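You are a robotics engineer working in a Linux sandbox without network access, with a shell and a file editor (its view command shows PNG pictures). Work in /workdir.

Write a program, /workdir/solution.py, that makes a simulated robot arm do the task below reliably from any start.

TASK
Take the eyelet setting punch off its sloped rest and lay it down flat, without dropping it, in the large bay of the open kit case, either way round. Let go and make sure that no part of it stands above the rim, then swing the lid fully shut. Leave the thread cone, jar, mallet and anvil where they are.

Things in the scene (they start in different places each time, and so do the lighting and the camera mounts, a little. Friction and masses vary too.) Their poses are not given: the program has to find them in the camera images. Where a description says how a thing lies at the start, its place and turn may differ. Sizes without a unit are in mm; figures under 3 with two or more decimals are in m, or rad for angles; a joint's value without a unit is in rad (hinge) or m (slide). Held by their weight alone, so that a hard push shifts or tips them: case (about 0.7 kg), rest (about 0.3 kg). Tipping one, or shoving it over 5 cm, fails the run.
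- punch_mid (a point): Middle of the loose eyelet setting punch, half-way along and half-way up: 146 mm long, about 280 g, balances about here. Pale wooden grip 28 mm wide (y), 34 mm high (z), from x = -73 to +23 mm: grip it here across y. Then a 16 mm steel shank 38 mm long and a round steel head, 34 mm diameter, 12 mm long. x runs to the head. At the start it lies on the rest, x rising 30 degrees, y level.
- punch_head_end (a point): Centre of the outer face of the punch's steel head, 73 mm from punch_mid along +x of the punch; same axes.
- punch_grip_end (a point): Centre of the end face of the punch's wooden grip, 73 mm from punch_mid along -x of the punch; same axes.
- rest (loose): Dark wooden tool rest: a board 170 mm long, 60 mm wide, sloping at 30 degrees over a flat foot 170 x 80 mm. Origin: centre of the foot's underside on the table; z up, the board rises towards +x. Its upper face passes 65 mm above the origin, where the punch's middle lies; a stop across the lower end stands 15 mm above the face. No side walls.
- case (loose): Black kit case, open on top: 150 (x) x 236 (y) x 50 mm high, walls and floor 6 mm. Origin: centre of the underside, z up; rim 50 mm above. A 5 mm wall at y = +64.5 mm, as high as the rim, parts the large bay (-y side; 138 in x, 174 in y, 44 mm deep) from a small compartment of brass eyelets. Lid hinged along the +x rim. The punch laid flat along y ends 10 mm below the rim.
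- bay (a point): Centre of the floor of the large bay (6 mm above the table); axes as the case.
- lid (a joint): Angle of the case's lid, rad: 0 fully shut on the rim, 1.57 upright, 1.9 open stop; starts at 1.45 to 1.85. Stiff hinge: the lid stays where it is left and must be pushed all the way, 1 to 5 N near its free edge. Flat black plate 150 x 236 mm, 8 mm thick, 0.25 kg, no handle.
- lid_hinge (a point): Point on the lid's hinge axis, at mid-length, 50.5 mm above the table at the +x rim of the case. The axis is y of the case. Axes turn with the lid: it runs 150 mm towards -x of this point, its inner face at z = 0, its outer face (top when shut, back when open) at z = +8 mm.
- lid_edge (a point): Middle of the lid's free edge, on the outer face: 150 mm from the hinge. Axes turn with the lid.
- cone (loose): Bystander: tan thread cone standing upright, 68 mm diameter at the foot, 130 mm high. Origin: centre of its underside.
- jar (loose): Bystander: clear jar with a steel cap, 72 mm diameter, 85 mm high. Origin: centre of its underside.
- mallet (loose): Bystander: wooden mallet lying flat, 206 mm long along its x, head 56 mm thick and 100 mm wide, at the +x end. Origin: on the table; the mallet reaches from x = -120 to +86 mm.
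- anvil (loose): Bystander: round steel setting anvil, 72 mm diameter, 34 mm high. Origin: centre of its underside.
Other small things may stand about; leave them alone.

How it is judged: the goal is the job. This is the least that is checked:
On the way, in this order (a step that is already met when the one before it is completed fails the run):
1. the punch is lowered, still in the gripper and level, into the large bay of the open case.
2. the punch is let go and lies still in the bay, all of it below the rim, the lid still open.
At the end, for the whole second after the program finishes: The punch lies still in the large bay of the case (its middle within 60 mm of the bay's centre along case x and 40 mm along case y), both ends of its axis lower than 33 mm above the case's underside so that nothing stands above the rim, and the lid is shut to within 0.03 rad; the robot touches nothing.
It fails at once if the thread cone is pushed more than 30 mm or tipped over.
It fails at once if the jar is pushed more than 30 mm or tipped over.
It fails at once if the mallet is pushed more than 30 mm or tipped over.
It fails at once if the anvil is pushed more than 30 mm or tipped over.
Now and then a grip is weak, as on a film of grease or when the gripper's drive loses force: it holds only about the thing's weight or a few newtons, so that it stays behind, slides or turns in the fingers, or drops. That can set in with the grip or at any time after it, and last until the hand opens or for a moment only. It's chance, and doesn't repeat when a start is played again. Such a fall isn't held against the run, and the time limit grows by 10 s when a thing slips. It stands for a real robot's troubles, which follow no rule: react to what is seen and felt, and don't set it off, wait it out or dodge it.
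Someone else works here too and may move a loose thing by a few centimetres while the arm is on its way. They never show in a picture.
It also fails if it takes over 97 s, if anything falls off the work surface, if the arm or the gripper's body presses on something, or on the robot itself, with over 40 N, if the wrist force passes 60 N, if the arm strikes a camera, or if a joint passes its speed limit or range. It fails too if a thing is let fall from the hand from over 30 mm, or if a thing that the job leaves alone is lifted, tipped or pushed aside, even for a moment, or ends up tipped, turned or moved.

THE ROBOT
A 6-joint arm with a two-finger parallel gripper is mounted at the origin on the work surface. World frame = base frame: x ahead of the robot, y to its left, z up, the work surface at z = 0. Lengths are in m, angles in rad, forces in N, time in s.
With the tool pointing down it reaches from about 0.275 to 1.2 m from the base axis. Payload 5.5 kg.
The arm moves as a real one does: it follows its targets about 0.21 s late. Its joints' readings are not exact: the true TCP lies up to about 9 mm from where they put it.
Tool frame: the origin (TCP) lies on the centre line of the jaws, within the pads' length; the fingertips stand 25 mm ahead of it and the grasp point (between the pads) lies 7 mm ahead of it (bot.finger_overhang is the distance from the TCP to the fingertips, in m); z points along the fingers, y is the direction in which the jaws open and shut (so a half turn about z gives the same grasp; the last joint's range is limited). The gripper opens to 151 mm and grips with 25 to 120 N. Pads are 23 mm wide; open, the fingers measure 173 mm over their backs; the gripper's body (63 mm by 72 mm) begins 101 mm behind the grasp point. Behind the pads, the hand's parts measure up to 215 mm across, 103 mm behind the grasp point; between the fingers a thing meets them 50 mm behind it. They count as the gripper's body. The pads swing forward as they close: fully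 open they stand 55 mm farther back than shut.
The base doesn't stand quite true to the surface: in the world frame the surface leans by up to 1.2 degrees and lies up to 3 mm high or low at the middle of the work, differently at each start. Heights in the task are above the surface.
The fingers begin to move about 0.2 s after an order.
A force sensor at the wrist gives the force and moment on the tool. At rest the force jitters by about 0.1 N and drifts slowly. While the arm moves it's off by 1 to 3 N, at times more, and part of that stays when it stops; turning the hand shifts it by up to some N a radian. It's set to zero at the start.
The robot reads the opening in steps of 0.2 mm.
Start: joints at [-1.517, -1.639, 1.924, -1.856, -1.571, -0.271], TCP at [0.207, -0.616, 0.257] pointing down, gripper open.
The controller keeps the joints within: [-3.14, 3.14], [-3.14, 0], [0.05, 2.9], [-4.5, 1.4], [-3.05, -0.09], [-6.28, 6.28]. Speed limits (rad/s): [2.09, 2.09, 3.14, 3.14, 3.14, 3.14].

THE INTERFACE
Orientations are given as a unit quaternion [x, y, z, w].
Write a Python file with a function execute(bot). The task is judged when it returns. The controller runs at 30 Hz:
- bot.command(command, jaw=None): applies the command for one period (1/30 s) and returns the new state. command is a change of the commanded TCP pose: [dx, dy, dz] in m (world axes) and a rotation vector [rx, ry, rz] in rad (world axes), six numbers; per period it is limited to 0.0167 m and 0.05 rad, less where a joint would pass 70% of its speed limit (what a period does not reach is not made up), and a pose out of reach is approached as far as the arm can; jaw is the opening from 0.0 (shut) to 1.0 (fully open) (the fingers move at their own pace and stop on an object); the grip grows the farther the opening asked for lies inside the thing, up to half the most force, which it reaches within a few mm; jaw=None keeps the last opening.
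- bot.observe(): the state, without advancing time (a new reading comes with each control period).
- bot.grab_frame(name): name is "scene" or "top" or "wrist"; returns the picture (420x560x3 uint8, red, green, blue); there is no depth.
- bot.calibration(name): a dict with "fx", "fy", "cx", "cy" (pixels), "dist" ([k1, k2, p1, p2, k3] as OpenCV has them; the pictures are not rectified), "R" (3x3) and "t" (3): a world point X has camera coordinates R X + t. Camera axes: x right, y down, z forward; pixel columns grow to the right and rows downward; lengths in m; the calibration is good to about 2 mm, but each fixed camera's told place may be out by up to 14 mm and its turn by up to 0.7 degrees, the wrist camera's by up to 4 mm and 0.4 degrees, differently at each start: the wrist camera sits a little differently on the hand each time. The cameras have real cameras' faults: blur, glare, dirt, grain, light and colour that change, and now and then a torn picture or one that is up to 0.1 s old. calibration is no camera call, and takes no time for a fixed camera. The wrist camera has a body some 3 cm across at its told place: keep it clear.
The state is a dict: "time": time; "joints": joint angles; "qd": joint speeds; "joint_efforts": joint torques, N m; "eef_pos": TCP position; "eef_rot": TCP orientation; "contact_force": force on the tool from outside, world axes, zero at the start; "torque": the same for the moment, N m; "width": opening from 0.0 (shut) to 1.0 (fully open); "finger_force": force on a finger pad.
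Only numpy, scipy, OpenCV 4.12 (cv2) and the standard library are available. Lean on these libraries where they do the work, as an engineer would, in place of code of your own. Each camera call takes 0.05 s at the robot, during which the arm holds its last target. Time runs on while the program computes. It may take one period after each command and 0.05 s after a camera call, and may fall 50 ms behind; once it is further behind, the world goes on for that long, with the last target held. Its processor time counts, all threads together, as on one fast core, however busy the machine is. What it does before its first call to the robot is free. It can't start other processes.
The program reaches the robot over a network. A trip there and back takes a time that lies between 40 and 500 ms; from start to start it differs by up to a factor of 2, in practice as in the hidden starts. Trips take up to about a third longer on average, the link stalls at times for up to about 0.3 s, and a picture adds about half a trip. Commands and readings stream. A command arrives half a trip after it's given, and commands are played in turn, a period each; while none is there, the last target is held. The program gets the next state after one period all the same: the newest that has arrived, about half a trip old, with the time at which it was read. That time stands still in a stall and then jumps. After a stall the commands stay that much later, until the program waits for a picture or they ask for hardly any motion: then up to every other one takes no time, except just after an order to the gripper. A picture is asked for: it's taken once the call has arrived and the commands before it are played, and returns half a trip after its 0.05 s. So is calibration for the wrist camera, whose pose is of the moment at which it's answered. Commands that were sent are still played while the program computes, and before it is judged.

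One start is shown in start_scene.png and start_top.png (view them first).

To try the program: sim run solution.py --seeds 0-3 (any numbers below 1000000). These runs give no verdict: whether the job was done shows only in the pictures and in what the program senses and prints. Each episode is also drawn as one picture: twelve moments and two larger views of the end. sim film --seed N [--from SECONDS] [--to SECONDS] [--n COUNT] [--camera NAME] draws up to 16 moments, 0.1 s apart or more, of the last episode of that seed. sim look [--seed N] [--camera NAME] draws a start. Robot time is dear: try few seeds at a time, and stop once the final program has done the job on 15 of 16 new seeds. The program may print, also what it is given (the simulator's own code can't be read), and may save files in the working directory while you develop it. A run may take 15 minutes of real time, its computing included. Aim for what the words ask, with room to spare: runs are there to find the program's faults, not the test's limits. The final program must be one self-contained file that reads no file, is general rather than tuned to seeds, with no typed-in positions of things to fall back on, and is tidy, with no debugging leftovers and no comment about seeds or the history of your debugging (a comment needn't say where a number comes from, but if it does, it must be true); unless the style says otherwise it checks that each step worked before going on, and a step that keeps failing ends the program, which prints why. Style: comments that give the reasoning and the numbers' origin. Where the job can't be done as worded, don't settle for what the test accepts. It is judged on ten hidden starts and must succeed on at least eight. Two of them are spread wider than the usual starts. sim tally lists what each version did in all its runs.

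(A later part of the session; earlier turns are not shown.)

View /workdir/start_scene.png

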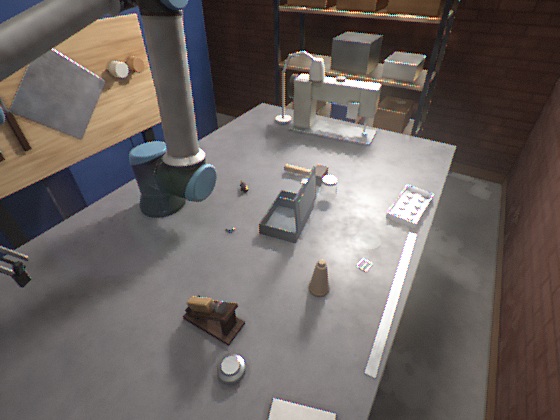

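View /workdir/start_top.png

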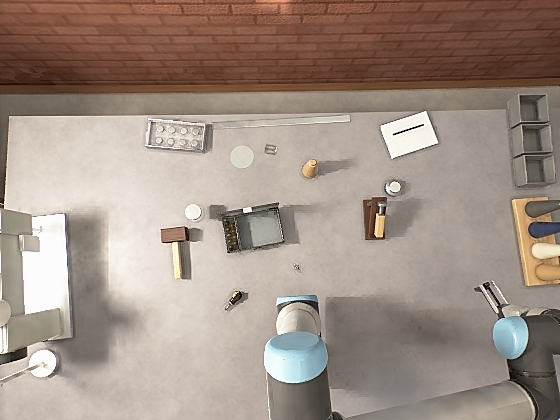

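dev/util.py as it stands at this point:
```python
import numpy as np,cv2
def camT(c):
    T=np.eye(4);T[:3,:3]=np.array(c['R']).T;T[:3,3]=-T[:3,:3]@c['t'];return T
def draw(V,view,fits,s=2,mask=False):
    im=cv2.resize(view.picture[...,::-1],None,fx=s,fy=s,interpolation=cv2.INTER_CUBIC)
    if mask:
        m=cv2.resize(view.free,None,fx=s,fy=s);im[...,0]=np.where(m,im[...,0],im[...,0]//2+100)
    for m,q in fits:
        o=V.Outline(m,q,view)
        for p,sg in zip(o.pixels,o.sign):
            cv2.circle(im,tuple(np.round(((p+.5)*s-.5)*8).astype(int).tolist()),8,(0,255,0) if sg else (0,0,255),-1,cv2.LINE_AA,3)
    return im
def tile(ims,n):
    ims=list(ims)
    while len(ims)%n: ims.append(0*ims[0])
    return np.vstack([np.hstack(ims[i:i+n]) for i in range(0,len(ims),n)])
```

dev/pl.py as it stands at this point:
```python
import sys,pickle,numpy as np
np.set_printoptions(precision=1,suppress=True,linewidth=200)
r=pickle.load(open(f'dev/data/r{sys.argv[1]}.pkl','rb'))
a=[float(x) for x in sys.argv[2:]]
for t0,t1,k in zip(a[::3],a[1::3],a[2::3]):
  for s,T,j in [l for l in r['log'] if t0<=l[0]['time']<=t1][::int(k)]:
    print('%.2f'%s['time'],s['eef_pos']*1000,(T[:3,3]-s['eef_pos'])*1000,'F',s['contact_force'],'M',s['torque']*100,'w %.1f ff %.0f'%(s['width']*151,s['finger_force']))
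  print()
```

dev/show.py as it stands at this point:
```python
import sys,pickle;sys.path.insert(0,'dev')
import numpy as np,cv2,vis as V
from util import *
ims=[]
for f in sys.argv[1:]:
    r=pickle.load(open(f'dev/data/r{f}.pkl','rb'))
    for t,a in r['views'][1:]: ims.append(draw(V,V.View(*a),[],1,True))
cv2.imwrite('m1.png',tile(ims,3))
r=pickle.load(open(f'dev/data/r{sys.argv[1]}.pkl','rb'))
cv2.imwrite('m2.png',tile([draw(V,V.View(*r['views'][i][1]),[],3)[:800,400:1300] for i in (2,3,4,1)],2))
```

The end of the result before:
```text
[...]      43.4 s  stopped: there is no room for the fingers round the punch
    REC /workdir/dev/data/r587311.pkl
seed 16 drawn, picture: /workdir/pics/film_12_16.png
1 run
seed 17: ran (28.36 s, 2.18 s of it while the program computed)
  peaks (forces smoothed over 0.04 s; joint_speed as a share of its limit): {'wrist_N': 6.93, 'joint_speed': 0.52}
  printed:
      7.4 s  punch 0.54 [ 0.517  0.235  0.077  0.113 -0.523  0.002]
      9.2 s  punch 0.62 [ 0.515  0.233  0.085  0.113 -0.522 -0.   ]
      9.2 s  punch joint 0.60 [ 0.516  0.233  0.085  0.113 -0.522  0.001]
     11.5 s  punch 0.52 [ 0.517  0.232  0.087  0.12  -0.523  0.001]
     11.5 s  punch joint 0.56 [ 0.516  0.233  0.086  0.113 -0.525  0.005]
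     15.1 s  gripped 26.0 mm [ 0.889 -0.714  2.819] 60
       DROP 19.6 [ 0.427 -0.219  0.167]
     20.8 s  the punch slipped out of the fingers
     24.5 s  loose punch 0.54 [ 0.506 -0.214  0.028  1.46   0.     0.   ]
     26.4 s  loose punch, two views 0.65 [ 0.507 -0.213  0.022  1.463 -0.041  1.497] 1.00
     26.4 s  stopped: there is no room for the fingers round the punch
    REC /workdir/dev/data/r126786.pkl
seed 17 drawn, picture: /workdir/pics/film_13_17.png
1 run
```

```bash
cd /workdir; cat > dev/show.py <<'E'
import sys,pickle;sys.path.insert(0,'.');sys.path.insert(0,'dev')
import numpy as np,cv2,solution as V
from util import *
ims=[]
for spec in sys.argv[1:]:
    f,t0,t1=(spec.split(':')+['0','200'])[:3]
    r=pickle.load(open(f'dev/data/r{f}.pkl','rb'))
    for i,(t,a) in enumerate(r['views']):
        if not float(t0)<=t<=float(t1): continue
        v=V.View(*a);fits=[]
        for m in('CASE','PUNCH'):
            c=[x for x in r['fits'] if x[0]==m and x[1][-1]==i and abs(x[2][1][0])>.1]
            if c: fits.append((getattr(V,m),max(c,key=lambda x:x[2][0]+len(x[1]))[2][1]))
        im=draw(V,v,fits,1);cv2.putText(im,'%s %.1f'%(f,t),(5,410),0,.6,(0,0,255),2);ims.append(im)
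cv2.imwrite('m1.png',tile(ims,3))
E
python3 dev/show.py 535068:18:40 535068:79:83 587311:21:31 126786:22:30 186330:20:31;  python3 dev/pl.py 535068 14.3 15.8 3 36 37.8 4;python3 dev/pl.py 186330 16.6 18 3 55 61.5 5
```

View /workdir/m1.png

View /workdir/pics/film_11_15.png

```text
14.30 [ 474.8 -151.7  102.4] [-9.5  0.  17.8] F [ 0.8  0.4 -3.1] M [  4.3 199.3  -0.2] w 26.2 ff 60
14.42 [ 470.7 -151.8  109.7] [-5.4  0.1 16.8] F [ 0.5  0.5 -2.4] M [  4.7 198.7  -1.1] w 26.2 ff 60
14.52 [ 467.8 -151.8  115. ] [-2.6  0.4 23.4] F [-0.4  0.3 -2.3] M [  4.2 198.6  -1.5] w 26.2 ff 60
14.62 [ 466.2 -151.7  118.8] [-1.6  3.1 32.2] F [ 0.1  0.3 -3.2] M [  4.5 206.3  -0.9] w 26.2 ff 60
14.72 [ 465.5 -151.5  124.6] [-2.1  8.7 38.3] F [-0.2  0.1 -3.3] M [  3.1 206.6  -1.8] w 26.2 ff 60
14.81 [ 465.2 -151.1  132.9] [-3.6 16.9 36.3] F [-0.2  0.3 -3.1] M [ -0.3 203.2  -4.7] w 26.2 ff 60
14.92 [ 464.7 -149.   145.1] [-5.4 26.  24.9] F [-0.1  0.1 -2.1] M [ -4.1 195.9  -5.5] w 26.2 ff 60
15.02 [ 463.9 -144.5  156. ] [-6.9 33.  13.9] F [-0.4 -0.4  0.4] M [ -0.6 150.7  -4.9] w 28.8 ff 0
15.12 [ 462.5 -137.3  163.9] [-8.  37.4  6. ] F [ 1.1 -0.6  1.2] M [ -3.3 144.4  -4.2] w 34.1 ff 0
15.22 [ 460.5 -127.5  167.4] [-8.4 39.2  2.4] F [-0.3  0.8  1.1] M [  0.9 141.   -1.9] w 34.1 ff 0
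15.32 [ 458.3 -116.6  168.9] [-8.5 39.8  1. ] F [ 0.6  0.8 -0.6] M [  2.6 136.4  -2.6] w 34.1 ff 0
15.42 [ 455.9 -105.2  169.4] [-8.6 40.   0.4] F [-0.1 -0.2  0.5] M [  2.8 129.8  -0.4] w 31.4 ff 0
15.51 [453.7 -94.7 169.6] [-8.8 41.   0.2] F [ 0.4 -0.3  0.4] M [  2.9 124.2  -1.9] w 17.0 ff 0
15.62 [450.9 -81.2 169.6] [-6.8 31.7  0.1] F [ 0.3  0.4 -0.4] M [  3.7 116.4  -0.9] w 0.4 ff 0
15.72 [448.7 -70.7 169.7] [-2.2 10.1  0.1] F [-0.6  0.2 -0.5] M [  5.3 109.5  -0.5] w 0.0 ff 0

36.00 [439.8  98.7 111.5] [  6.4   2.3 -10.5] F [-0.4  0.2 -1.8] M [12.4  3.4  0.8] w 25.8 ff 60
36.13 [442.9  99.9 107.3] [  3.3   1.1 -13. ] F [-0.1  0.3 -2.5] M [16.  -4.9  1.9] w 25.8 ff 60
36.27 [445.  100.7 103.3] [  1.1   0.3 -15.6] F [ 0.1  0.3 -1.8] M [16.5 -4.8  1. ] w 25.8 ff 60
36.41 [445.8 100.9  97.4] [  0.4   0.1 -16.4] F [ 0.1  0.6 -1.9] M [14.1 -2.9  0.3] w 25.8 ff 60
36.53 [446.  101.   91.5] [  0.2  -0.  -17.1] F [ 0.2  0.3 -2.1] M [14.3 -1.7  0.1] w 25.8 ff 60
36.66 [446.  101.   85.3] [  0.2  -0.  -17.6] F [-0.   0.2 -2.5] M [13.8 -2.5  0.7] w 25.8 ff 60
36.80 [446.  101.   78.2] [  0.2  -0.1 -17.3] F [ 0.   0.2 -2.2] M [13.6 -1.4 -0.4] w 25.8 ff 60
36.93 [446.  101.   71.6] [  0.2  -0.  -17.3] F [-0.2 -0.  -1.9] M [14.3 -1.3  0.8] w 25.8 ff 60
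37.06 [446.8 101.   66. ] [-0.5  0.   2.5] F [-1.1  4.8 10.5] M [84.6 23.2 -3.6] w 25.8 ff 62
37.19 [446.9 101.1  59.5] [-0.6 -0.   9.1] F [-1.4  5.  10.5] M [94.9 36.9 -3.6] w 25.8 ff 63
37.33 [446.5 101.1  60.8] [-0.1 -0.   7.8] F [ 0.2  0.1 -2. ] M [13.5 -7.5  0.5] w 25.8 ff 61
37.47 [446.3 101.1  65.8] [ 0.1 -0.   2.7] F [ 0.   0.2 -1.9] M [13.1 -2.3 -0. ] w 25.8 ff 61
37.59 [446.3 101.1  67.6] [ 0.1 -0.   0.9] F [ 0.  -0.1 -2.3] M [15.2 -0.5  0.7] w 25.8 ff 61
37.72 [446.2 101.1  68.2] [ 0.  -0.1  1. ] F [-0.   0.1 -2.3] M [14.  -2.3  0.2] w 25.8 ff 61

16.62 [432.2  99.3 168.2] [ -6.5 -86.    1.7] F [-0.  -0.8 -2.7] M [ 92.2 167.9   7.7] w 25.8 ff 62
16.72 [430.7  78.5 168.8] [ -6.5 -86.7   1. ] F [ 0.4 -0.8 -1.9] M [ 86.3 159.4   8.7] w 25.8 ff 62
16.81 [429.3  59.1 169. ] [ -6.7 -88.8   0.8] F [ 0.5 -1.4 -2.6] M [ 82.2 150.5   6.8] w 25.8 ff 62
16.91 [427.8  37.8 169.1] [ -6.7 -89.    0.7] F [-0.  -1.1 -3.1] M [ 77.3 141.1   6.2] w 25.8 ff 62
17.01 [426.3  16.5 169.1] [ -6.8 -89.1   0.6] F [ 0.2 -0.9 -1.5] M [ 71.8 130.1   6. ] w 25.8 ff 62
17.12 [424.6  -8.5 169.1] [ -6.5 -85.7   0.6] F [ 0.7 -0.4 -2.7] M [ 66.1 119.8   5.6] w 25.8 ff 62
17.22 [423.3 -28.2 169.4] [ -6.8 -87.5   0.3] F [ 0.1 -0.5  0.2] M [43.5 82.8  5.4] w 33.4 ff 0
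17.32 [421.8 -51.5 169.6] [ -6.8 -85.8   0.1] F [-0.6 -1.4  0.7] M [40.2 75.7  4.1] w 34.1 ff 0
17.40 [420.7 -67.5 169.7] [ -7.2 -91.2  -0. ] F [-0.4 -1.2  0.5] M [38.1 70.   4.3] w 34.1 ff 0
17.51 [419.  -90.8 169.8] [ -7.1 -89.5  -0.1] F [ 0.2 -1.3 -0.3] M [33.6 60.2  2.4] w 34.1 ff 0
17.59 [ 417.7 -108.7  169.8] [ -7.3 -93.1  -0.2] F [ 0.6 -1.4  0.6] M [30.4 55.8  2.7] w 29.0 ff 0
17.68 [ 416.3 -128.4  169.9] [ -7.4 -94.9  -0.3] F [-0.   0.   0.9] M [26.2 50.1  2.4] w 14.4 ff 0
17.82 [ 414.2 -157.   169.9] [ -4.7 -58.7  -0.3] F [ 0.5 -0.9  0.5] M [21.4 38.4  1.6] w 0.0 ff 0
17.91 [ 412.8 -176.7  170. ] [ -1.5 -17.1  -0.3] F [ 0.4 -0.7  0.6] M [19.4 31.7  2.1] w 0.0 ff 0

55.02 [ 583.6 -306.4  204.8] [-24.6   8.3  -3.2] F [ 0.  -1.5  0.4] M [ 4.2 -3.5  2.7] w 0.0 ff 0
55.19 [ 574.8 -303.5  203.3] [-26.8   9.1  -2.5] F [ 0.5 -1.1  0.6] M [ 4.1 -1.9  4. ] w -0.0 ff 0
55.35 [ 564.9 -300.1  202.2] [-27.9   9.4  -2.8] F [ 0.5 -1.3  0.5] M [ 5.4 -0.7  4.6] w -0.0 ff 0
55.52 [ 553.8 -296.5  201.6] [-27.6   9.5  -4.4] F [ 2.3 -2.5  2.5] M [-32.2 -78.5   6. ] w 0.0 ff 1
55.68 [ 543.4 -293.1  200.6] [-27.8   9.6  -6.8] F [ 2.2 -2.6  2.9] M [-37.9 -82.    6.9] w 0.0 ff 1
55.86 [ 531.9 -289.2  198.7] [-26.5   9.2  -9.2] F [ 1.8 -2.5  3.1] M [-34.8 -70.1   5.6] w 0.0 ff 1
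56.02 [ 521.2 -285.6  195.9] [-25.6   8.9 -11.8] F [ 1.8 -2.7  2.7] M [-29.3 -58.2   6.6] w 0.0 ff 1
56.19 [ 510.8 -282.1  192. ] [-24.4   8.5 -14.3] F [ 1.6 -2.4  3.2] M [-24.5 -44.3   5.3] w 0.0 ff 1
56.36 [ 500.7 -278.7  187. ] [-23.    8.  -16.7] F [ 1.2 -2.   3.2] M [-18.  -33.7   4.8] w 0.0 ff 1
56.52 [ 491.7 -275.6  181.4] [-21.8   7.6 -19.3] F [ 1.1 -2.   3.5] M [-13.6 -24.1   4.8] w 0.0 ff 1
56.68 [ 482.7 -272.6  174.5] [-19.8   6.9 -21.4] F [ 0.5 -1.7  3. ] M [ -6.6 -14.2   4.1] w 0.0 ff 1
56.86 [ 474.1 -269.6  166.4] [-17.3   6.  -23. ] F [ 0.4 -1.8  2.9] M [-2.8 -2.6  4.5] w 0.0 ff 1
57.02 [ 466.6 -267.1  157.8] [-15.3   5.3 -24.5] F [ 0.  -1.5  3.1] M [0.3 6.6 4.3] w -0.0 ff 1
57.18 [ 460.3 -265.   148.9] [-14.2   5.  -25.9] F [-0.2 -1.3  2.5] M [ 2.4 14.2  4.8] w -0.0 ff 1
57.37 [ 453.9 -262.8  137.9] [-12.    4.2 -25.7] F [-0.1 -1.3  3.1] M [ 7.  21.8  4.1] w -0.0 ff 1
57.53 [ 448.5 -261.   127.7] [ -9.7   3.4 -26.6] F [-0.5 -1.6  2.3] M [ 9.6 34.3  4.6] w -0.0 ff 1
57.69 [ 444.1 -259.5  117.6] [ -6.7   2.4 -23.4] F [-0.9 -1.7  1.9] M [11.3 37.7  5.2] w -0.0 ff 1
57.84 [ 440.8 -258.4  107.7] [ -3.4   1.3 -13.5] F [-1.1 -1.1  2. ] M [15.3 41.4  4.3] w -0.0 ff 1
58.02 [ 438.3 -257.5   97.8] [-0.9  0.4 -3.7] F [-3.   1.6 14.7] M [138.8 143.6   0.3] w 0.0 ff 7
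58.19 [ 438.3 -258.    96.2] [-0.9  0.9 -2.1] F [-5.1  5.2 30.6] M [295.3 256.5  -2.3] w 0.0 ff 14
58.37 [ 438.4 -258.2   96. ] [-1.   1.1 -1.8] F [-5.5  5.7 33.3] M [315.3 270.8  -2.7] w 0.0 ff 16
58.52 [ 438.4 -258.2   96. ] [-1.   1.1 -1.8] F [-5.7  5.8 33.7] M [317.4 273.2  -2.1] w 0.0 ff 16
58.70 [ 438.4 -258.2   95.9] [-1.   1.1 -1.8] F [-5.6  5.8 33.8] M [319.1 273.8  -2.6] w 0.0 ff 16
58.84 [ 438.4 -258.2   95.9] [-1.   1.1 -1.8] F [-5.7  5.8 33.8] M [320.6 274.5  -2.9] w 0.0 ff 16
59.02 [ 438.4 -258.2   95.9] [-1.   1.1 -1.8] F [-5.7  5.8 33.8] M [319.2 274.4  -1.8] w 0.0 ff 16
59.19 [ 438.4 -258.2   95.9] [-1.   1.1 -1.8] F [-5.7  5.8 33.9] M [320.4 275.1  -1.8] w 0.0 ff 16
59.36 [ 438.4 -258.2   95.9] [-1.   1.1 -1.8] F [-5.7  5.8 33.7] M [320.4 274.9  -3.1] w 0.0 ff 16
59.53 [ 438.4 -258.2   95.9] [-1.   1.1 -1.8] F [-5.7  5.8 33.8] M [320.1 275.6  -2.1] w 0.0 ff 16
59.67 [ 438.4 -258.2   95.9] [-1.   1.1 -1.8] F [-5.7  5.8 33.8] M [321.1 275.3  -2.4] w 0.0 ff 16
59.87 [ 438.4 -258.2   95.9] [-0.1  0.1 -1.6] F [-5.7  5.7 33.7] M [319.9 273.1  -1.7] w 0.0 ff 16
60.02 [ 438.4 -258.3   95.8] [-0.2  0.1 -1.6] F [-6.9  6.8 37.2] M [364.1 326.7  -3.9] w 0.0 ff 17
60.20 [ 438.6 -258.6   95.3] [-0.4  0.5 -1.5] F [-7.6  7.5 44.7] M [377.4 364.9  -2.8] w 0.0 ff 21
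60.34 [ 438.6 -258.7   95.1] [-0.1  0.1  2.1] F [-8.1  7.9 47.3] M [392.  387.3  -3.6] w 0.0 ff 22
60.51 [ 438.7 -258.9   95. ] [-0.2  0.3 16.2] F [-8.3  8.  48.8] M [403.2 397.2  -2. ] w 0.0 ff 23
60.69 [ 438.7 -258.6   96.6] [-0.1  0.  19.6] F [ 4.9 -3.7  7.4] M [ -83.6 -162.2    5.7] w 0.0 ff 4
60.87 [ 437.6 -257.5  104.5] [ 1.1 -1.1 -8. ] F [ 0.7 -1.7  0.5] M [5.6 1.2 5.1] w 0.0 ff 0
61.00 [ 438.1 -257.9  108.5] [  0.7  -0.7 -11.9] F [ 0.6 -1.2  2.8] M [ 1.9 -6.1  3.6] w 0.0 ff 0
61.17 [ 437.6 -257.4   98.7] [ 1.1 -1.2 -2.1] F [-0.2 -0.8  3.3] M [22.8 17.1  4.1] w 0.0 ff 3
61.37 [ 438.3 -258.3   96.6] [ 0.4 -0.3  0. ] F [-5.9  4.1 27.1] M [227.  277.6  -1.1] w 0.0 ff 13
```

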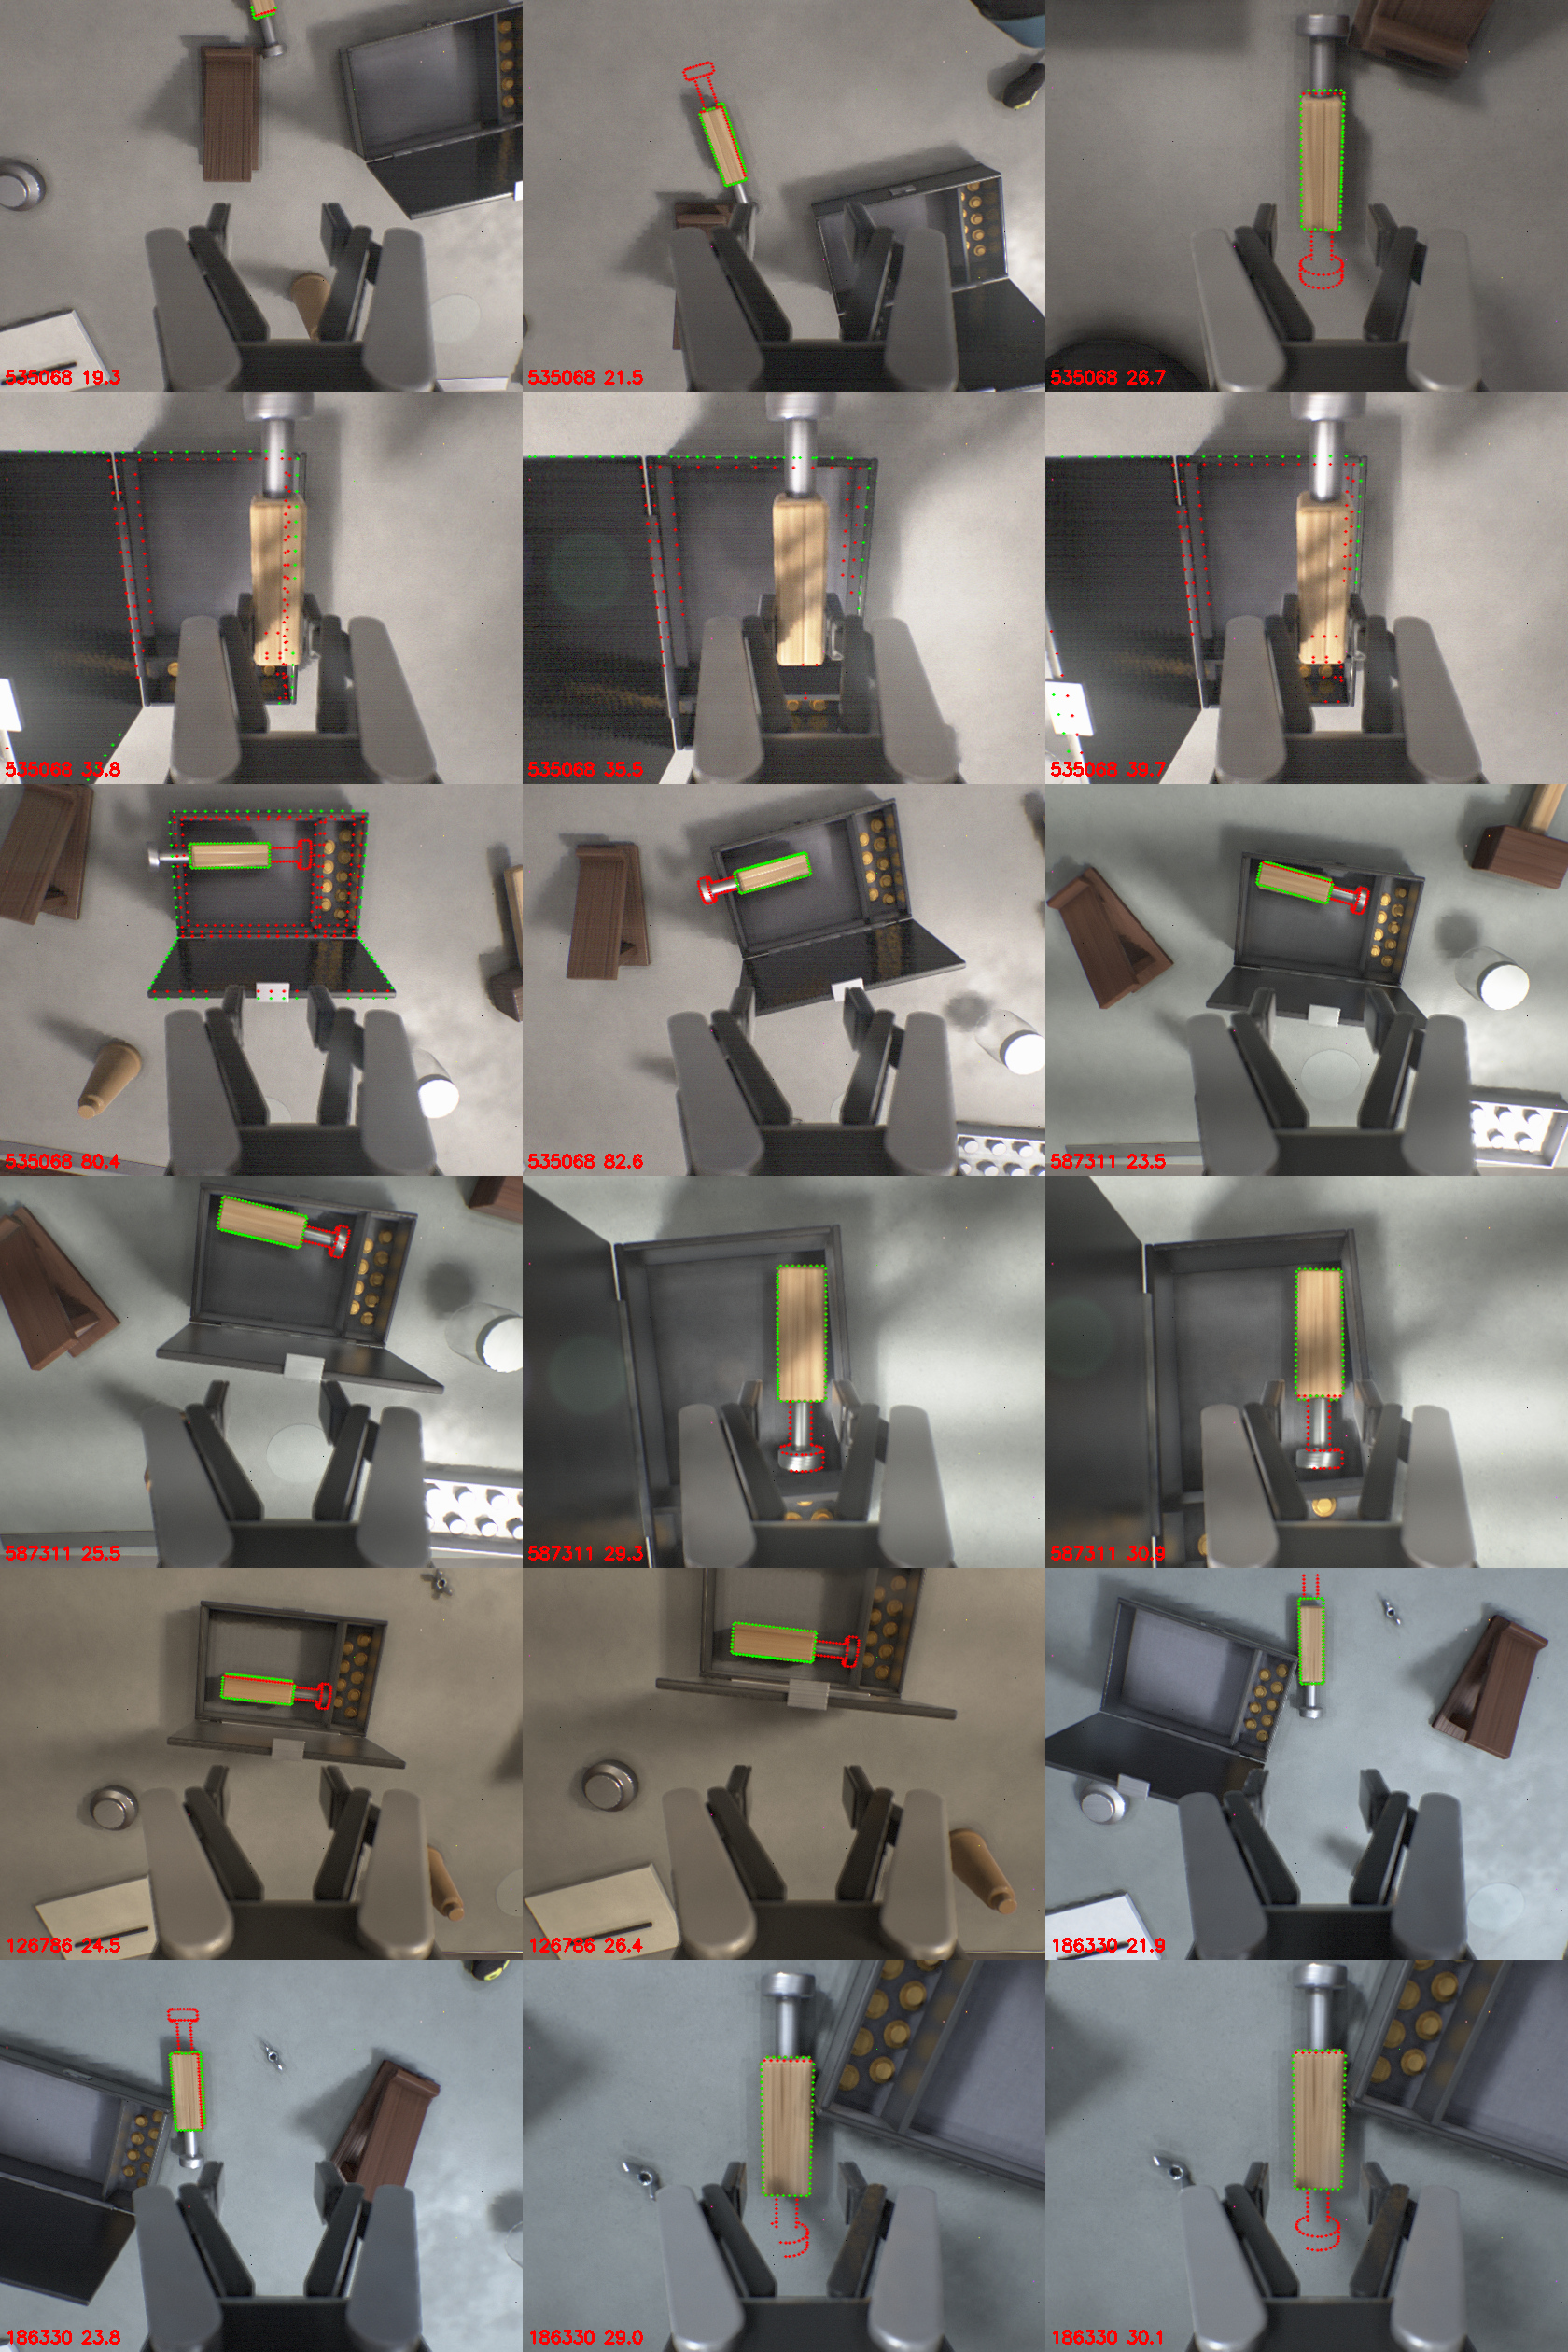

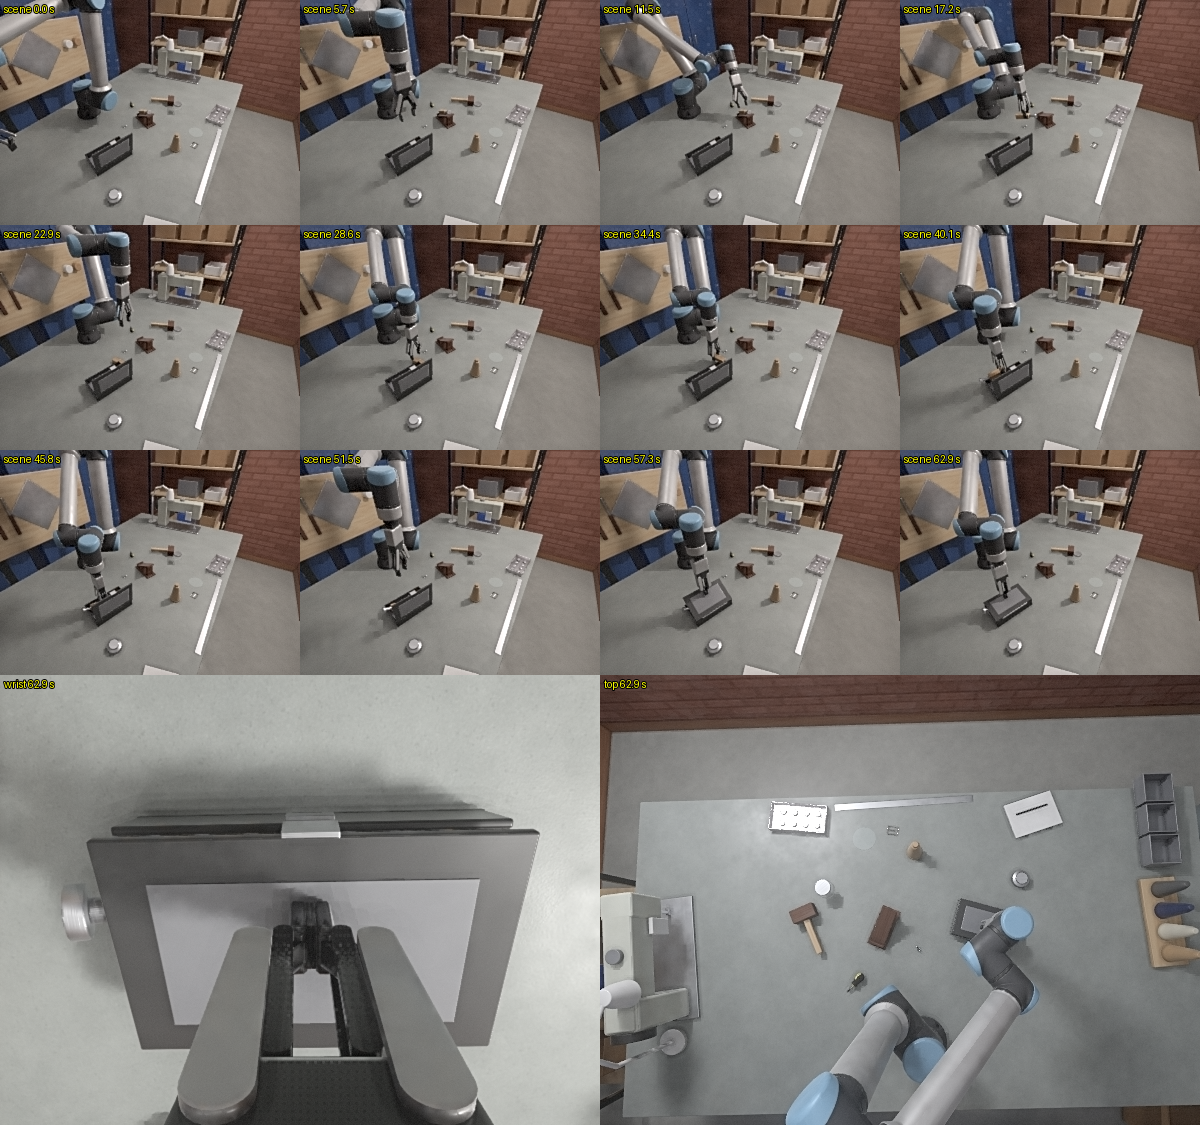

